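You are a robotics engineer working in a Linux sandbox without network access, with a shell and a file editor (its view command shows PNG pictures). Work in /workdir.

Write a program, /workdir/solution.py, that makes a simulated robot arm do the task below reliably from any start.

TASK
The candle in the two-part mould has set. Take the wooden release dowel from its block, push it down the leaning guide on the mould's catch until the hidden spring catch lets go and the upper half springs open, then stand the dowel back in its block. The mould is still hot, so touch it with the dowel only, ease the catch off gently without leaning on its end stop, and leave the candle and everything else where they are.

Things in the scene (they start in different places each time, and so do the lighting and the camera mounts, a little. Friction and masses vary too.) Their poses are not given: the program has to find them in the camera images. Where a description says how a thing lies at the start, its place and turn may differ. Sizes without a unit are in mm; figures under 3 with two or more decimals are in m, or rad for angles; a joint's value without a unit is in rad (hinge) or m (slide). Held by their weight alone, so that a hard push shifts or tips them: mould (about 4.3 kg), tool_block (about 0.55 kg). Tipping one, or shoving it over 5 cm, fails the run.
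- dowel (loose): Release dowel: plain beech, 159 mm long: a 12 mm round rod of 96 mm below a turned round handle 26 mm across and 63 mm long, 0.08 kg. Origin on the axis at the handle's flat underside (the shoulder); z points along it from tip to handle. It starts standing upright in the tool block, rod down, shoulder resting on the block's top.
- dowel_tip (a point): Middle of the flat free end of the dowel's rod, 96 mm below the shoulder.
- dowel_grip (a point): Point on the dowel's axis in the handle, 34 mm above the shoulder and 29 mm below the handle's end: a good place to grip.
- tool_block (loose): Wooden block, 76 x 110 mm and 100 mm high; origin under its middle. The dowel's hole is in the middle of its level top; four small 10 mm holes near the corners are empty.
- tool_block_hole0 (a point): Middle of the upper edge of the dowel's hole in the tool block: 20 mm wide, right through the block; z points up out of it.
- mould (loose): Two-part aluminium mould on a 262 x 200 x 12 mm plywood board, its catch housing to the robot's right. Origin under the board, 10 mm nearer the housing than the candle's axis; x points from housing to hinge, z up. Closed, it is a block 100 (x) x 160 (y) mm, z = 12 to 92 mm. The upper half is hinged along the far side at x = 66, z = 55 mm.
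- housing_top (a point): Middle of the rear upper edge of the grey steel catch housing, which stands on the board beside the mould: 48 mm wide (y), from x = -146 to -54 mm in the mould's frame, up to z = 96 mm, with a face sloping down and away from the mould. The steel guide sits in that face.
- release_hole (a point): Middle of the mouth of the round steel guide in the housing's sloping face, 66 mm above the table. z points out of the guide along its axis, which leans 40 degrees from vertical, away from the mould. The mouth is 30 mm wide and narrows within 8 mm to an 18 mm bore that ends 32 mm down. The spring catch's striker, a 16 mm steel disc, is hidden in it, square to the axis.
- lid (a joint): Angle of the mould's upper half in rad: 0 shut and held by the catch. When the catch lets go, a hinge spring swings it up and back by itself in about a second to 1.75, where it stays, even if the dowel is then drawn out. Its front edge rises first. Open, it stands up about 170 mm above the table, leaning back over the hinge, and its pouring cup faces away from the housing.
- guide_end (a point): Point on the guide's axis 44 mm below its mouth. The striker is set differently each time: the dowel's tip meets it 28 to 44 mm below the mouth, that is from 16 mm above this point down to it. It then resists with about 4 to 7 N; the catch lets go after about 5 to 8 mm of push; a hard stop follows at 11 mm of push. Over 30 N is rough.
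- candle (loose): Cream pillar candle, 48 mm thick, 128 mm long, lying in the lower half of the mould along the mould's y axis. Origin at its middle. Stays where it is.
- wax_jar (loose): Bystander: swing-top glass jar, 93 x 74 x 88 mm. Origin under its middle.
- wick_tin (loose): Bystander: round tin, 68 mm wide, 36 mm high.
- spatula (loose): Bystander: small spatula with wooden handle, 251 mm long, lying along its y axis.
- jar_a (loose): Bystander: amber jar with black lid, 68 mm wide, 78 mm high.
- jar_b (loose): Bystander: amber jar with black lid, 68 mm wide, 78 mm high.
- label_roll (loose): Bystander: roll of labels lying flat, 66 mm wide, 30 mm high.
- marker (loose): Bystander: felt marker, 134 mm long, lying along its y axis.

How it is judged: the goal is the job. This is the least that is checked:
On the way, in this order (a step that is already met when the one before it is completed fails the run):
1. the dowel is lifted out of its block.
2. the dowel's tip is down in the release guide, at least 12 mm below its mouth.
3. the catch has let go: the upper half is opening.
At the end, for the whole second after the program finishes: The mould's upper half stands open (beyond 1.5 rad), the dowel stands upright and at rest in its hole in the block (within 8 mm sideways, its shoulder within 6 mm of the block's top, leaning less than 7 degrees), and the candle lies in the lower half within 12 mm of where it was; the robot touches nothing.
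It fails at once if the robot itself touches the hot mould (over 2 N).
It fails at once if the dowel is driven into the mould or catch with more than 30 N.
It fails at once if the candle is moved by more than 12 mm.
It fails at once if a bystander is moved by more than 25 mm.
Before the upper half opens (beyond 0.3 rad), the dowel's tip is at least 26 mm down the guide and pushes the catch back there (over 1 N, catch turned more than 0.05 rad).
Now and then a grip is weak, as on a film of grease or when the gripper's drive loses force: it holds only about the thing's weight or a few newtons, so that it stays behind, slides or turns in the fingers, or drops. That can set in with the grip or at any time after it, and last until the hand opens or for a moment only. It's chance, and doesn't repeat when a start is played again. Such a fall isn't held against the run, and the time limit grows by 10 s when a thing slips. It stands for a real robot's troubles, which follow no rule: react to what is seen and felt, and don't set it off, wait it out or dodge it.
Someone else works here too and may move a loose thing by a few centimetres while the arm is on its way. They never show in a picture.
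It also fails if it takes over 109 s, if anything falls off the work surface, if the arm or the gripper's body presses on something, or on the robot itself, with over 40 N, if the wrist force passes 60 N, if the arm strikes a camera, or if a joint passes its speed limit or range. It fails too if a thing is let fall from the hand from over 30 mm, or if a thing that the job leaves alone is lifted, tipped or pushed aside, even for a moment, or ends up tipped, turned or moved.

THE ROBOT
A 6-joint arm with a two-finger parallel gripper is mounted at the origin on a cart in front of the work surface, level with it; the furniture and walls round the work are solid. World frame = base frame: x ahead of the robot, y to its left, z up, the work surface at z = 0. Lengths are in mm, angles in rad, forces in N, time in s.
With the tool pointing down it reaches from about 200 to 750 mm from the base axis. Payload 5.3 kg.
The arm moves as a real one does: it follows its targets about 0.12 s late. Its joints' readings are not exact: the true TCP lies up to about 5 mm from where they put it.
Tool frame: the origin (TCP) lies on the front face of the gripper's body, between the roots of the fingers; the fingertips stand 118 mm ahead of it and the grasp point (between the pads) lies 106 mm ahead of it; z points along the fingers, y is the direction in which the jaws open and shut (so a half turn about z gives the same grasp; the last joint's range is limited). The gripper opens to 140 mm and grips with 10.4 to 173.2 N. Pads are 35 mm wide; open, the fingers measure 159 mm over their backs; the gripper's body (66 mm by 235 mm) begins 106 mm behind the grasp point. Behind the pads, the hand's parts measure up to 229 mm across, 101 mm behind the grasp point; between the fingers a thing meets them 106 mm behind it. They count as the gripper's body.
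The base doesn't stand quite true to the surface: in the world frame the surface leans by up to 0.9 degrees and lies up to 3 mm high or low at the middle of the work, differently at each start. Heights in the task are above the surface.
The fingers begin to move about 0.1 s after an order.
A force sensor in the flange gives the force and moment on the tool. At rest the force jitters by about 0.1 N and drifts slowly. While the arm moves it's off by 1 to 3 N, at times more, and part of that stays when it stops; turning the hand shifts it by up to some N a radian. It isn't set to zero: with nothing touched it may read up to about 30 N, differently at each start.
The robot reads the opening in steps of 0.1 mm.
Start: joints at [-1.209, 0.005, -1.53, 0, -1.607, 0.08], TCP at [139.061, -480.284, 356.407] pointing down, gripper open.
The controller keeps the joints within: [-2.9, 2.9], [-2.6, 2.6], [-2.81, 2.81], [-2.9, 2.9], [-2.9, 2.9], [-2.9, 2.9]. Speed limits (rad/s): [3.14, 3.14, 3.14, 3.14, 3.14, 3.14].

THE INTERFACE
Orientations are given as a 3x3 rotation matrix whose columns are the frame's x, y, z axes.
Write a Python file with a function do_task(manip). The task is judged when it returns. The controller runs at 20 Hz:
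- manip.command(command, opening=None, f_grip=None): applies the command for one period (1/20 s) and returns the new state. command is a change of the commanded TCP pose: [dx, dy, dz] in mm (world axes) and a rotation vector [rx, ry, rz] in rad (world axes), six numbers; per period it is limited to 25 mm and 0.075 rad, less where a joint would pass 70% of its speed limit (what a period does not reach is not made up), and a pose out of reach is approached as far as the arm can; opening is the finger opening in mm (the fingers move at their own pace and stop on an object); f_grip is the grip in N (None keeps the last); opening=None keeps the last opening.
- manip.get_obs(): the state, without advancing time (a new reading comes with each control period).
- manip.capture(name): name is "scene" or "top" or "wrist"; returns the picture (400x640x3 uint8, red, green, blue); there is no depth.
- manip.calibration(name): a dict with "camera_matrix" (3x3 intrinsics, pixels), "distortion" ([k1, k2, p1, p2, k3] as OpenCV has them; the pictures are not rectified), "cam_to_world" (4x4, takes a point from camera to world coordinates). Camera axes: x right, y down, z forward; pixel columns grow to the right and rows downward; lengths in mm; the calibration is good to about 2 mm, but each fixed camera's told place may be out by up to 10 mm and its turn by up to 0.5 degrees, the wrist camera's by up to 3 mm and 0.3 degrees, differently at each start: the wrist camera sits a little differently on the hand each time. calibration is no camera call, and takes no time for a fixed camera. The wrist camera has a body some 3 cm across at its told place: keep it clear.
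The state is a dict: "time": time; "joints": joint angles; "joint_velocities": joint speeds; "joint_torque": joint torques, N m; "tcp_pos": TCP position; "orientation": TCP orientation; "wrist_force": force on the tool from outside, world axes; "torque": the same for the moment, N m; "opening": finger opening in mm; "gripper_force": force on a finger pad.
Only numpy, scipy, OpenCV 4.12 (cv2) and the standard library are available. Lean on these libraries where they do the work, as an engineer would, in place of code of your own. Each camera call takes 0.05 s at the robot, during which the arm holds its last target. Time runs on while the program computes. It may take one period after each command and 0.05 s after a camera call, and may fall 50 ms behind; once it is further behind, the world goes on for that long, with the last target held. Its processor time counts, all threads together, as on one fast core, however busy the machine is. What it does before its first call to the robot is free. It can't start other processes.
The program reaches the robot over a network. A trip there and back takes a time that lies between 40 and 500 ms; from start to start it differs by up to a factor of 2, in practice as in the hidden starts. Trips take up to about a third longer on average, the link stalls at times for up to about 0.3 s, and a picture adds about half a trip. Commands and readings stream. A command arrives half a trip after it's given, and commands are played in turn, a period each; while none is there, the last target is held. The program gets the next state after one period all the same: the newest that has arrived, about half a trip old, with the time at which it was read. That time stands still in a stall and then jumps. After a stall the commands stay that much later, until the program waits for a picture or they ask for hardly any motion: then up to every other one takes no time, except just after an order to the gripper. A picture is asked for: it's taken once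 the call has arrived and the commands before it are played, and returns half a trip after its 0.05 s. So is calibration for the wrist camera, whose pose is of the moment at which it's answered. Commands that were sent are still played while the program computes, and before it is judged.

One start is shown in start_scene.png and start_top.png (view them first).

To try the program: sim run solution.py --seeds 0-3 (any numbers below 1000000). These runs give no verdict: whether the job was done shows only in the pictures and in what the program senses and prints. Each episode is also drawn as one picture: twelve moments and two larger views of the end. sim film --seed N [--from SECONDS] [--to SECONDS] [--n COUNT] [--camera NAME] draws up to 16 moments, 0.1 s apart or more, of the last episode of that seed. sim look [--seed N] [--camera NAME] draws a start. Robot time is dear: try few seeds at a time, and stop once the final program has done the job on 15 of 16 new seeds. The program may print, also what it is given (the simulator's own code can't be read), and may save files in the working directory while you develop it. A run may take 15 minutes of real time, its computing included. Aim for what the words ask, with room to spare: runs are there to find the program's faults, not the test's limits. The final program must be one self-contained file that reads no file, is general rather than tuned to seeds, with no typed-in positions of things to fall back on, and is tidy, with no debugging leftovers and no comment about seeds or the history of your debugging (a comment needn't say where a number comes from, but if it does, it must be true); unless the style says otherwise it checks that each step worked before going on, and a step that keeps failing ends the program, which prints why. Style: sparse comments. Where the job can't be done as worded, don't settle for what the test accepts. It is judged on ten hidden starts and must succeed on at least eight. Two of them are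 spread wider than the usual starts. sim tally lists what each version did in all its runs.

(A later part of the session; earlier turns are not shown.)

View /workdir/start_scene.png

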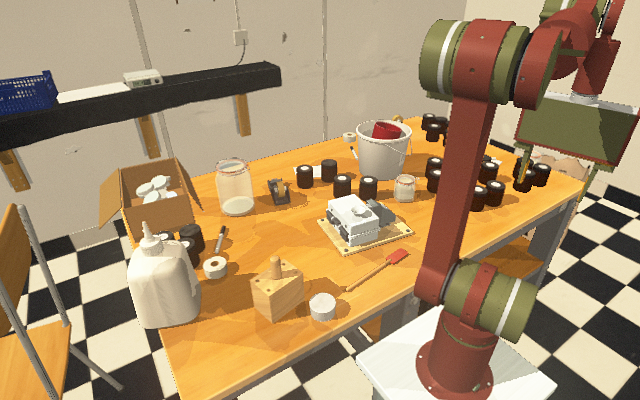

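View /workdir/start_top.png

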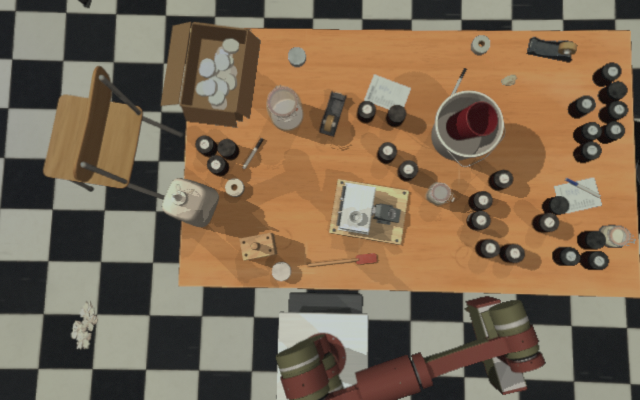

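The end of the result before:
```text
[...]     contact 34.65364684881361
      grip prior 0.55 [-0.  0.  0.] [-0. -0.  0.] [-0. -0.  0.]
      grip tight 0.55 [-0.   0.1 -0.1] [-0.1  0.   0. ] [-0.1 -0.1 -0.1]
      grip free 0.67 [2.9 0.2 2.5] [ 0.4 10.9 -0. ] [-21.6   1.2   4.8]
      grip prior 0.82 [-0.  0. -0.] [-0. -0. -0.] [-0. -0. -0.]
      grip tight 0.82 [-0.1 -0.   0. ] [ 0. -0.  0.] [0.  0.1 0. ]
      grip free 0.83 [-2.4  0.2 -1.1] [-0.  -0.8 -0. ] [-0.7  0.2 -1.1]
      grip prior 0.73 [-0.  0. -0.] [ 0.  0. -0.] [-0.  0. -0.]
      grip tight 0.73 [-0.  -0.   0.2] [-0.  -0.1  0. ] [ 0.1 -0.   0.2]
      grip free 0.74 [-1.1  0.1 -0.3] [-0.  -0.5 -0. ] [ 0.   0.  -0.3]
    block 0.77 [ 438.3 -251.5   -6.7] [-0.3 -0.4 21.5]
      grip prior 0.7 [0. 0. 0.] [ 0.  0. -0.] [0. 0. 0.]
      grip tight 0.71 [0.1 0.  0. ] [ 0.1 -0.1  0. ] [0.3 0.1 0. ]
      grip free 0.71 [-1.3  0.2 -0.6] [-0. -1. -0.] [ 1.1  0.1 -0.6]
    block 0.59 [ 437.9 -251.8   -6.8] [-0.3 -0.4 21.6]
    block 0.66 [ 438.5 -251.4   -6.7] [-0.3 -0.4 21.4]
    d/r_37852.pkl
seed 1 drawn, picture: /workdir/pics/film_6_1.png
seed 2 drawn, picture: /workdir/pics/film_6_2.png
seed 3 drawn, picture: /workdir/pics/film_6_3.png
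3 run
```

```bash
cd /workdir; cat > pl.py <<'E'
import pickle,sys,numpy as np,cv2
O=[]
for f in sys.argv[1:]:
    P=np.array(pickle.load(open(f'd/r_{f}.pkl','rb'))['PUSH'])
    o=np.full((330,1500,3),255,np.uint8)
    for k in range(-4,13,2): cv2.line(o,(0,250-20*k),(1500,250-20*k),(220,220,220) if k else (0,0,0)); cv2.putText(o,str(k),(0,250-20*k),0,.4,(0,0,0))
    x=20+np.arange(len(P))*1470/len(P)
    for y,c in((P[:,4],(0,0,255)),(P[:,5],(0,160,0)),(P[:,6],(255,0,0)),(-P[:,3]/10,(0,0,0)),(-P[:,7]/10,(150,150,150))):
        cv2.polylines(o,[np.int32(np.c_[x,250-20*y])],False,c,1,cv2.LINE_AA)
    O.append(o)
cv2.imwrite('m.png',np.vstack(O))
E
python3 pl.py 69498 691 37852; python3 -c "
import pickle,numpy as np
np.set_printoptions(precision=2,suppress=True,linewidth=150,threshold=9999)
P=np.array(pickle.load(open('d/r_691.pkl','rb'))['PUSH']);print(P[96:185:2]);print(P[-40::2])"
```

View /workdir/m.png

View /workdir/pics/film_6_1.png

```text
[[ 24.     0.39  -0.03 -28.44  -0.3    0.06   0.63 -31.65]
 [ 24.11   0.39  -0.01 -28.99   0.08  -0.17   0.64 -32.15]
 [ 24.21   0.35   0.02 -29.49  -0.26  -0.2    0.68 -32.64]
 [ 24.31   0.34   0.01 -29.96  -0.84  -0.     0.53 -33.14]
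 [ 24.38   0.37  -0.01 -30.29  -0.68  -0.28   0.76 -33.64]
 [ 24.51   0.35  -0.02 -30.95  -0.73  -0.1    0.63 -34.13]
 [ 24.61   0.36   0.01 -31.41  -0.66  -0.15   0.68 -34.63]
 [ 24.71   0.33  -0.01 -31.92  -0.81   0.32   1.01 -35.12]
 [ 24.81   0.32   0.03 -32.44  -0.64   0.18   0.67 -35.62]
 [ 24.88   0.34  -0.02 -32.75  -0.32   0.02   0.79 -36.12]
 [ 25.01   0.33   0.   -33.39  -0.35  -0.04   0.79 -36.61]
 [ 25.06   0.32  -0.   -33.62  -0.78   0.06   0.48 -37.11]
 [ 25.21   0.25  -0.1  -34.09  -0.64   0.42   2.99 -37.6 ]
 [ 25.31   0.28  -0.16 -34.34  -1.04   0.38   2.74 -38.1 ]
 [ 25.35   0.22  -0.14 -34.55  -1.18   0.86   3.29 -38.35]
 [ 25.44   0.16  -0.1  -35.01  -0.76   0.84   3.68 -38.49]
 [ 25.56   0.15  -0.13 -35.64  -0.89   0.62   4.68 -38.79]
 [ 25.63   0.13  -0.07 -36.09  -0.96   0.51   4.49 -39.08]
 [ 25.73   0.11  -0.05 -36.66  -0.98   0.65   4.38 -39.38]
 [ 25.8    0.13  -0.08 -37.    -0.98   0.35   4.65 -39.67]
 [ 25.97   0.14  -0.02 -37.79  -1.11   0.28   4.94 -39.96]
 [ 26.02   0.13  -0.03 -37.97  -1.07  -0.11   4.9  -40.26]
 [ 26.14   0.12  -0.   -38.32  -1.35   0.12   5.05 -40.55]
 [ 26.24   0.11  -0.01 -38.63  -1.49  -0.09   5.08 -40.84]
 [ 26.35   0.13   0.02 -38.95  -1.58   0.14   5.17 -41.14]
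 [ 26.37   0.16  -0.02 -39.    -1.8    0.32   4.92 -41.43]
 [ 26.52   0.13   0.03 -39.52  -1.81   0.18   5.26 -41.73]
 [ 26.62   0.11  -0.   -39.76  -1.9    0.3    6.14 -42.02]
 [ 26.76   0.07   0.02 -39.94  -2.02   0.2    6.29 -42.31]
 [ 26.83   0.1   -0.02 -40.2   -1.73   0.28   6.47 -42.61]
 [ 26.94   0.09   0.03 -40.69  -1.76   0.52   6.29 -42.9 ]
 [ 27.02   0.08   0.02 -40.97  -1.92   0.21   6.17 -43.05]
 [ 27.07   0.07   0.05 -41.1   -1.74   0.34   6.26 -43.05]
 [ 27.22   0.07   0.08 -41.51  -1.64   0.07   6.08 -43.05]
 [ 27.28   0.06   0.09 -41.68  -1.61   0.12   6.25 -43.05]
 [ 27.38   0.1    0.03 -41.94  -1.59   0.37   6.12 -43.05]
 [ 27.54   0.46  -0.04 -42.58  -1.73   0.38   6.62 -43.05]
 [ 27.63   0.49  -0.01 -42.71  -2.12   0.44   6.7  -43.05]
 [ 27.77   0.49  -0.05 -42.67  -2.06   0.47   6.76 -43.05]
 [ 27.83   0.48  -0.05 -42.69  -1.79   0.39   6.85 -43.05]
 [ 27.93   0.49  -0.05 -42.7   -2.07   0.32   6.52 -43.05]
 [ 27.99   0.51  -0.02 -42.73  -1.65   0.44   6.59 -43.05]
 [ 28.08   0.53  -0.05 -42.72  -1.71   0.35   6.69 -43.05]
 [ 28.26   0.51  -0.03 -42.74  -1.75   0.39   6.78 -43.05]
 [ 28.33   0.52  -0.05 -42.73  -1.77   0.57   6.72 -43.05]]
[[42.5   0.04  0.01  2.88 -0.19 -0.09  0.07  0.85]
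 [42.63  0.03 -0.02  2.49 -0.41  0.01  0.06  0.56]
 [42.73  0.05  0.    2.22 -0.35  0.2  -0.07  0.26]
 [42.8   0.03 -0.01  2.03  0.05  0.3  -0.08 -0.04]
 [42.94  0.06 -0.01  1.59 -0.51  0.3  -0.19 -0.33]
 [43.    0.04 -0.03  1.44 -0.56  0.55 -0.12 -0.63]
 [43.1   0.06 -0.02  1.13 -0.27  0.54  0.07 -0.93]
 [43.24  0.04 -0.01  0.62 -0.33  0.45 -0.46 -1.22]
 [43.31  0.04 -0.03  0.41 -0.58  0.47 -0.6  -1.52]
 [43.42  0.07 -0.01  0.03 -0.   -0.25 -0.61 -1.81]
 [43.54  0.02 -0.02 -0.24 -0.11  0.36  1.15 -2.11]
 [43.63 -0.16 -0.14 -0.25  0.21  0.37  2.37 -2.41]
 [43.73 -0.28 -0.25 -0.29  0.77  1.04  4.45 -2.7 ]
 [43.79 -0.35 -0.29 -0.35  0.81  1.13  6.06 -2.7 ]
 [43.8  -0.37 -0.32 -0.33  1.09  1.19  6.09 -2.7 ]
 [44.02 -0.72 -0.65 -0.32  1.26  1.67  9.15 -2.7 ]
 [44.14 -0.82 -0.71 -0.38  1.73  2.01  9.94 -2.7 ]
 [44.2  -0.86 -0.74 -0.37  1.45  1.92  9.93 -2.7 ]
 [44.33 -0.94 -0.81 -0.4   1.86  2.2  10.54 -2.7 ]
 [44.43 -0.98 -0.84 -0.38  1.72  2.48 10.45 -2.7 ]]
```

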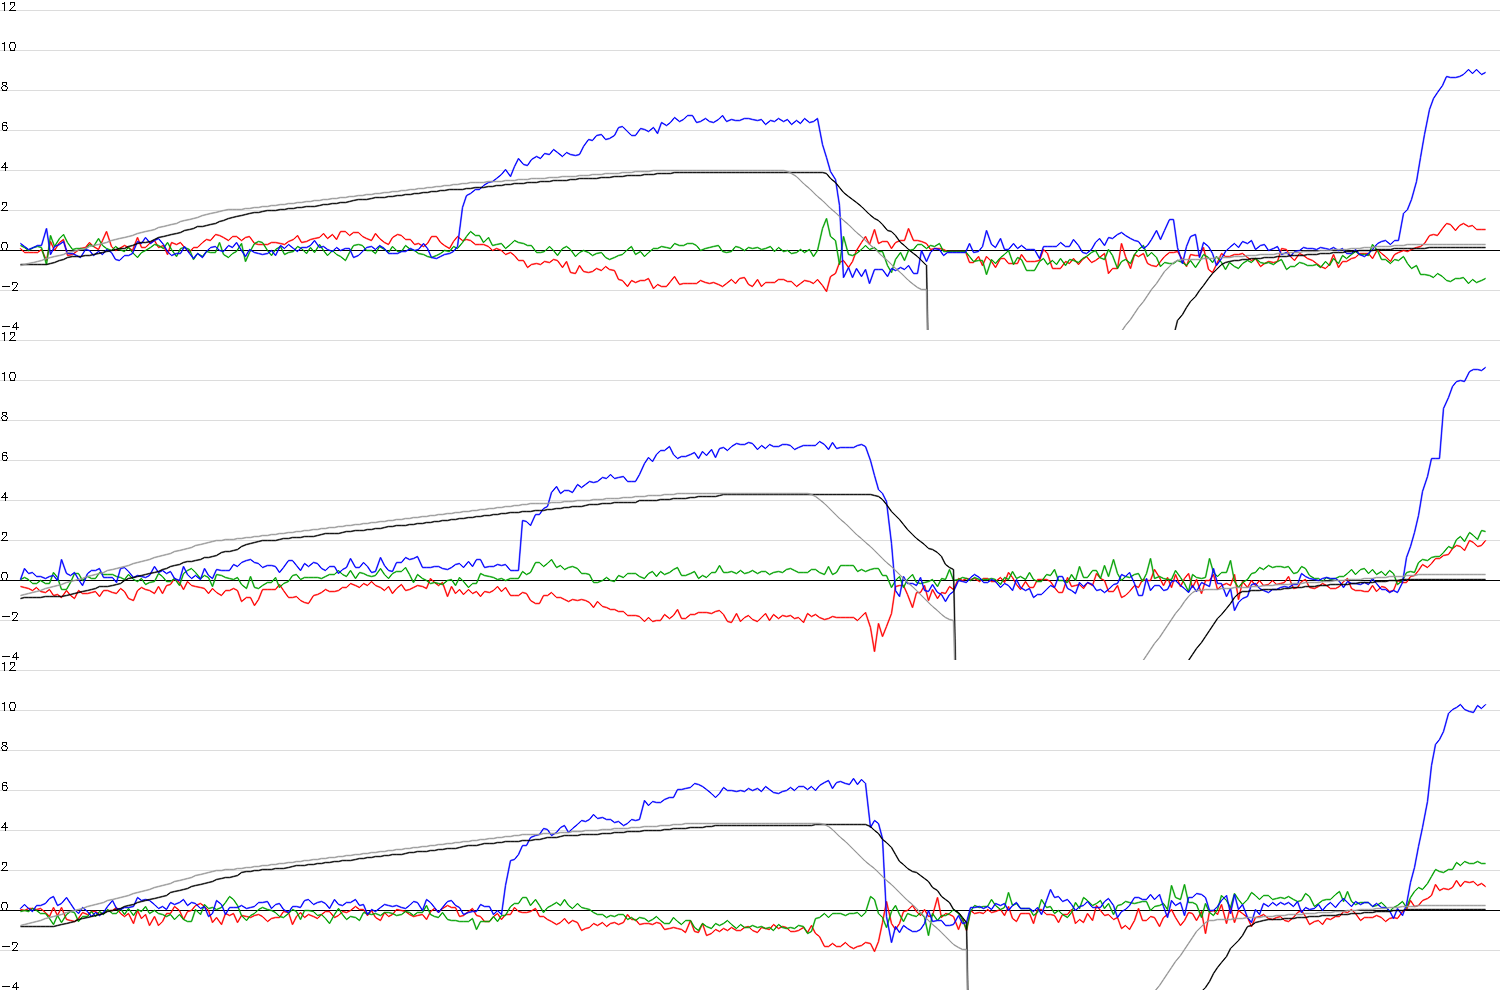

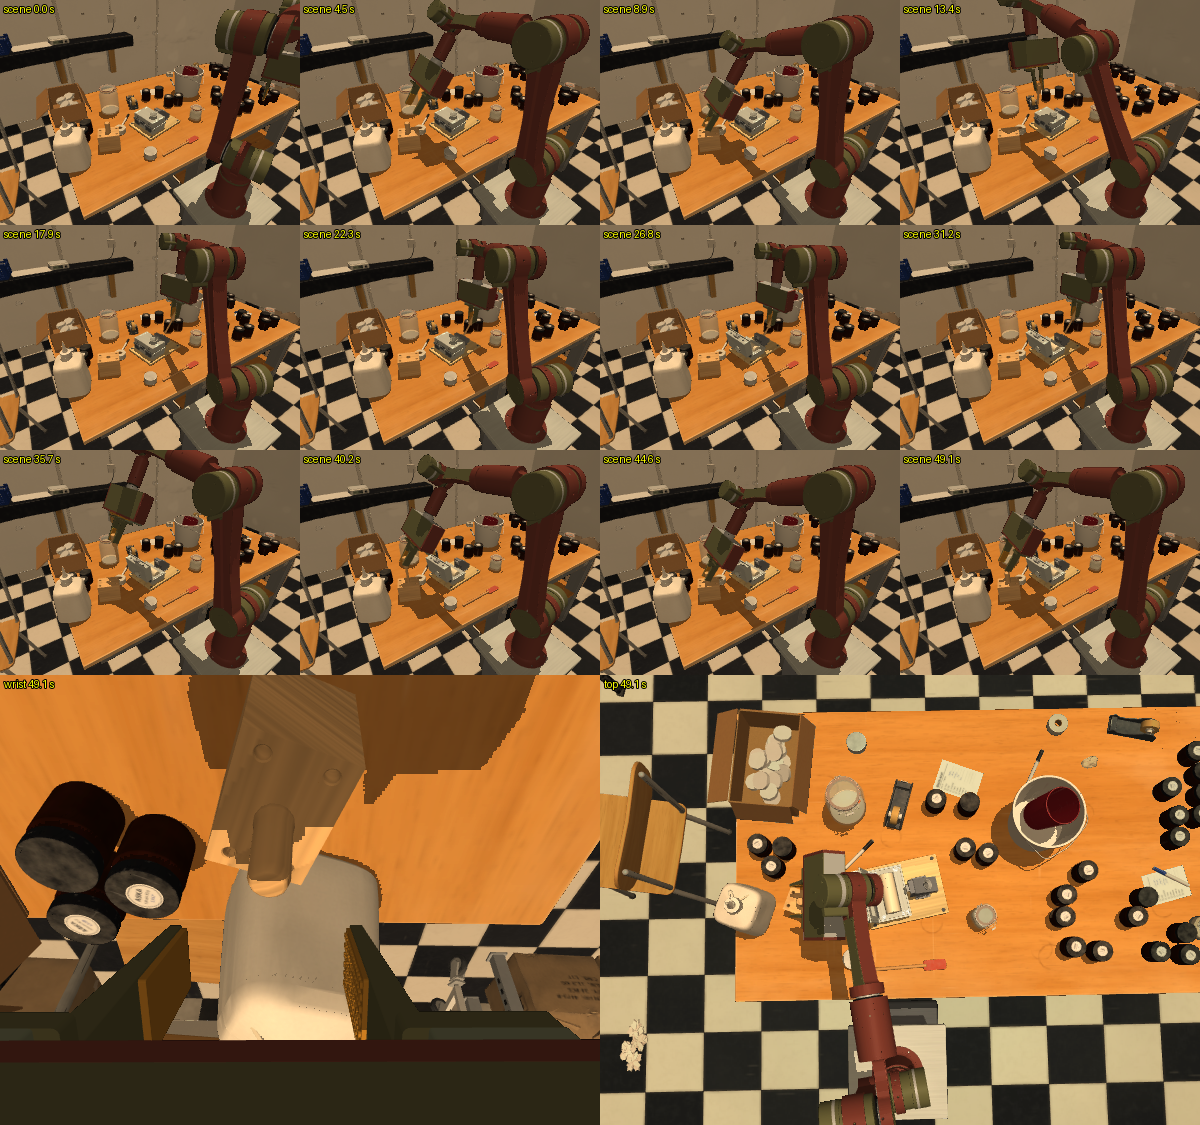

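```bash
cd /workdir; cat > lib.py <<'E'
import pickle
exec(open('p1.py').read()+open('p2.py').read())
np.set_printoptions(precision=2,suppress=True,linewidth=170)
exec(open('t4.py').read().split("O=[]")[1].split("for i,(im")[0])
def toolof(o):
    T=pose(o['tcp_pos']);T[:3,:3]=o['orientation'];return T
def load(f):
    D=pickle.load(open(f'd/r_{f}.pkl','rb'));mount=inv(toolof(D['S'][0][2]))@D['C']['wrist']['cam_to_world'];V=[]
    for n,p,k in D['P']:
        o=D['S'][min(k,len(D['S'])-1)][2];T=toolof(o)
        v=View(p,D['C'][n],T@mount if n=='wrist' else None);v.name=n;v.o=o;v.tool=T;v.hand=T@pose(106*Z);v.hulls=hand_hulls(T,o['opening'])
        if n=='wrist': v.hide(v.hulls)
        V.append(v)
    return D,V
E
cat > t6.py <<'E'
from lib import *
O=[]
for f in (69498,691,37852):
    D,V=load(f);T=[v for v in V if v.name=='top'];W=[v for v in V if v.name=='wrist']
    M=guess_mould(T[0]);row=[]
    for v,z in ((T[0],100),(T[1],55),(T[1],160)):
        g=np.stack(np.meshgrid(np.arange(-100,180,.5),np.arange(120,-120,-.5),[z]),-1)[:,:,0]
        o=sample(v.image,v.project(apply(M,g))).astype('uint8')[...,::-1].copy()
        o[::100,::4]=(255,0,0);o[::4,::100]=(255,0,0);row.append(o)
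    O.append(np.hstack(row))
    s,B=W[2].locate_standing(block_edges,guess_blocks(T[0])[0],40,.2)
    G=inv(W[2].hand)@pose(apply(B,134*Z),heading(W[2].hand[:,0])*Z)
    for v in W[3:6]:
        v.hide(v.hulls[:1]);A=v.refine(dowel_edges,v.hand@G,(.01,3,.01,.005,.0001,.0001))
        P,px,n=v.outline(dowel_edges,A);off,w=v.edge_offsets(px,n,2.5)
        b=np.cumsum([0,12,12,8,15,8,8,15,8,20,20,8,15,8]);d=off[:,None]*n
        print(f,np.array([np.median(d[a:b,k]) for a,b,k in zip(b,b[1:],[0,0,1,1,1,1,1,1,0,0,1,1,1])]))
cv2.imwrite('m.png',np.vstack(O))
E
python3 t6.py
```

View /workdir/m.png

```text
69498 [-0.9  -0.55 -0.33 -1.08 -0.89  0.01 -0.35 -0.21  0.1   0.29  0.2   1.88  0.1 ]
69498 [-1.64 -0.47 -0.55 -1.32 -1.17  0.14 -0.44 -0.08  0.31  0.3   0.56  1.44  1.78]
69498 [-1.59 -0.43 -0.65 -1.32 -1.16  0.17 -0.23 -0.09  0.22  0.88  0.51  1.45  1.27]
691 [ 0.54  0.55  0.09  0.13  0.62  0.09  0.13 -0.05 -0.12  0.01 -0.16 -0.   -0.23]
691 [-0.45  0.47 -0.32 -0.79 -0.47 -0.24  0.44  0.01 -1.34  0.51  0.27 -0.26 -0.05]
691 [-0.17  0.81 -0.39 -0.74 -0.31 -0.36  0.18  0.11 -1.25  0.49  0.2   0.08  0.09]
37852 [ 0.33 -0.   -0.51 -0.92  0.36 -0.2   0.47 -0.2  -0.4   0.53  0.35  0.45 -0.18]
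37852 [-0.55  0.51 -1.47 -1.74 -0.97 -0.37 -0.43 -0.37 -0.37 -0.03  0.03  0.28  0.24]
37852 [-1.    0.21 -1.36 -1.45  0.31 -0.38 -0.38 -0.41 -0.48  0.11  0.33  0.67  0.25]
```

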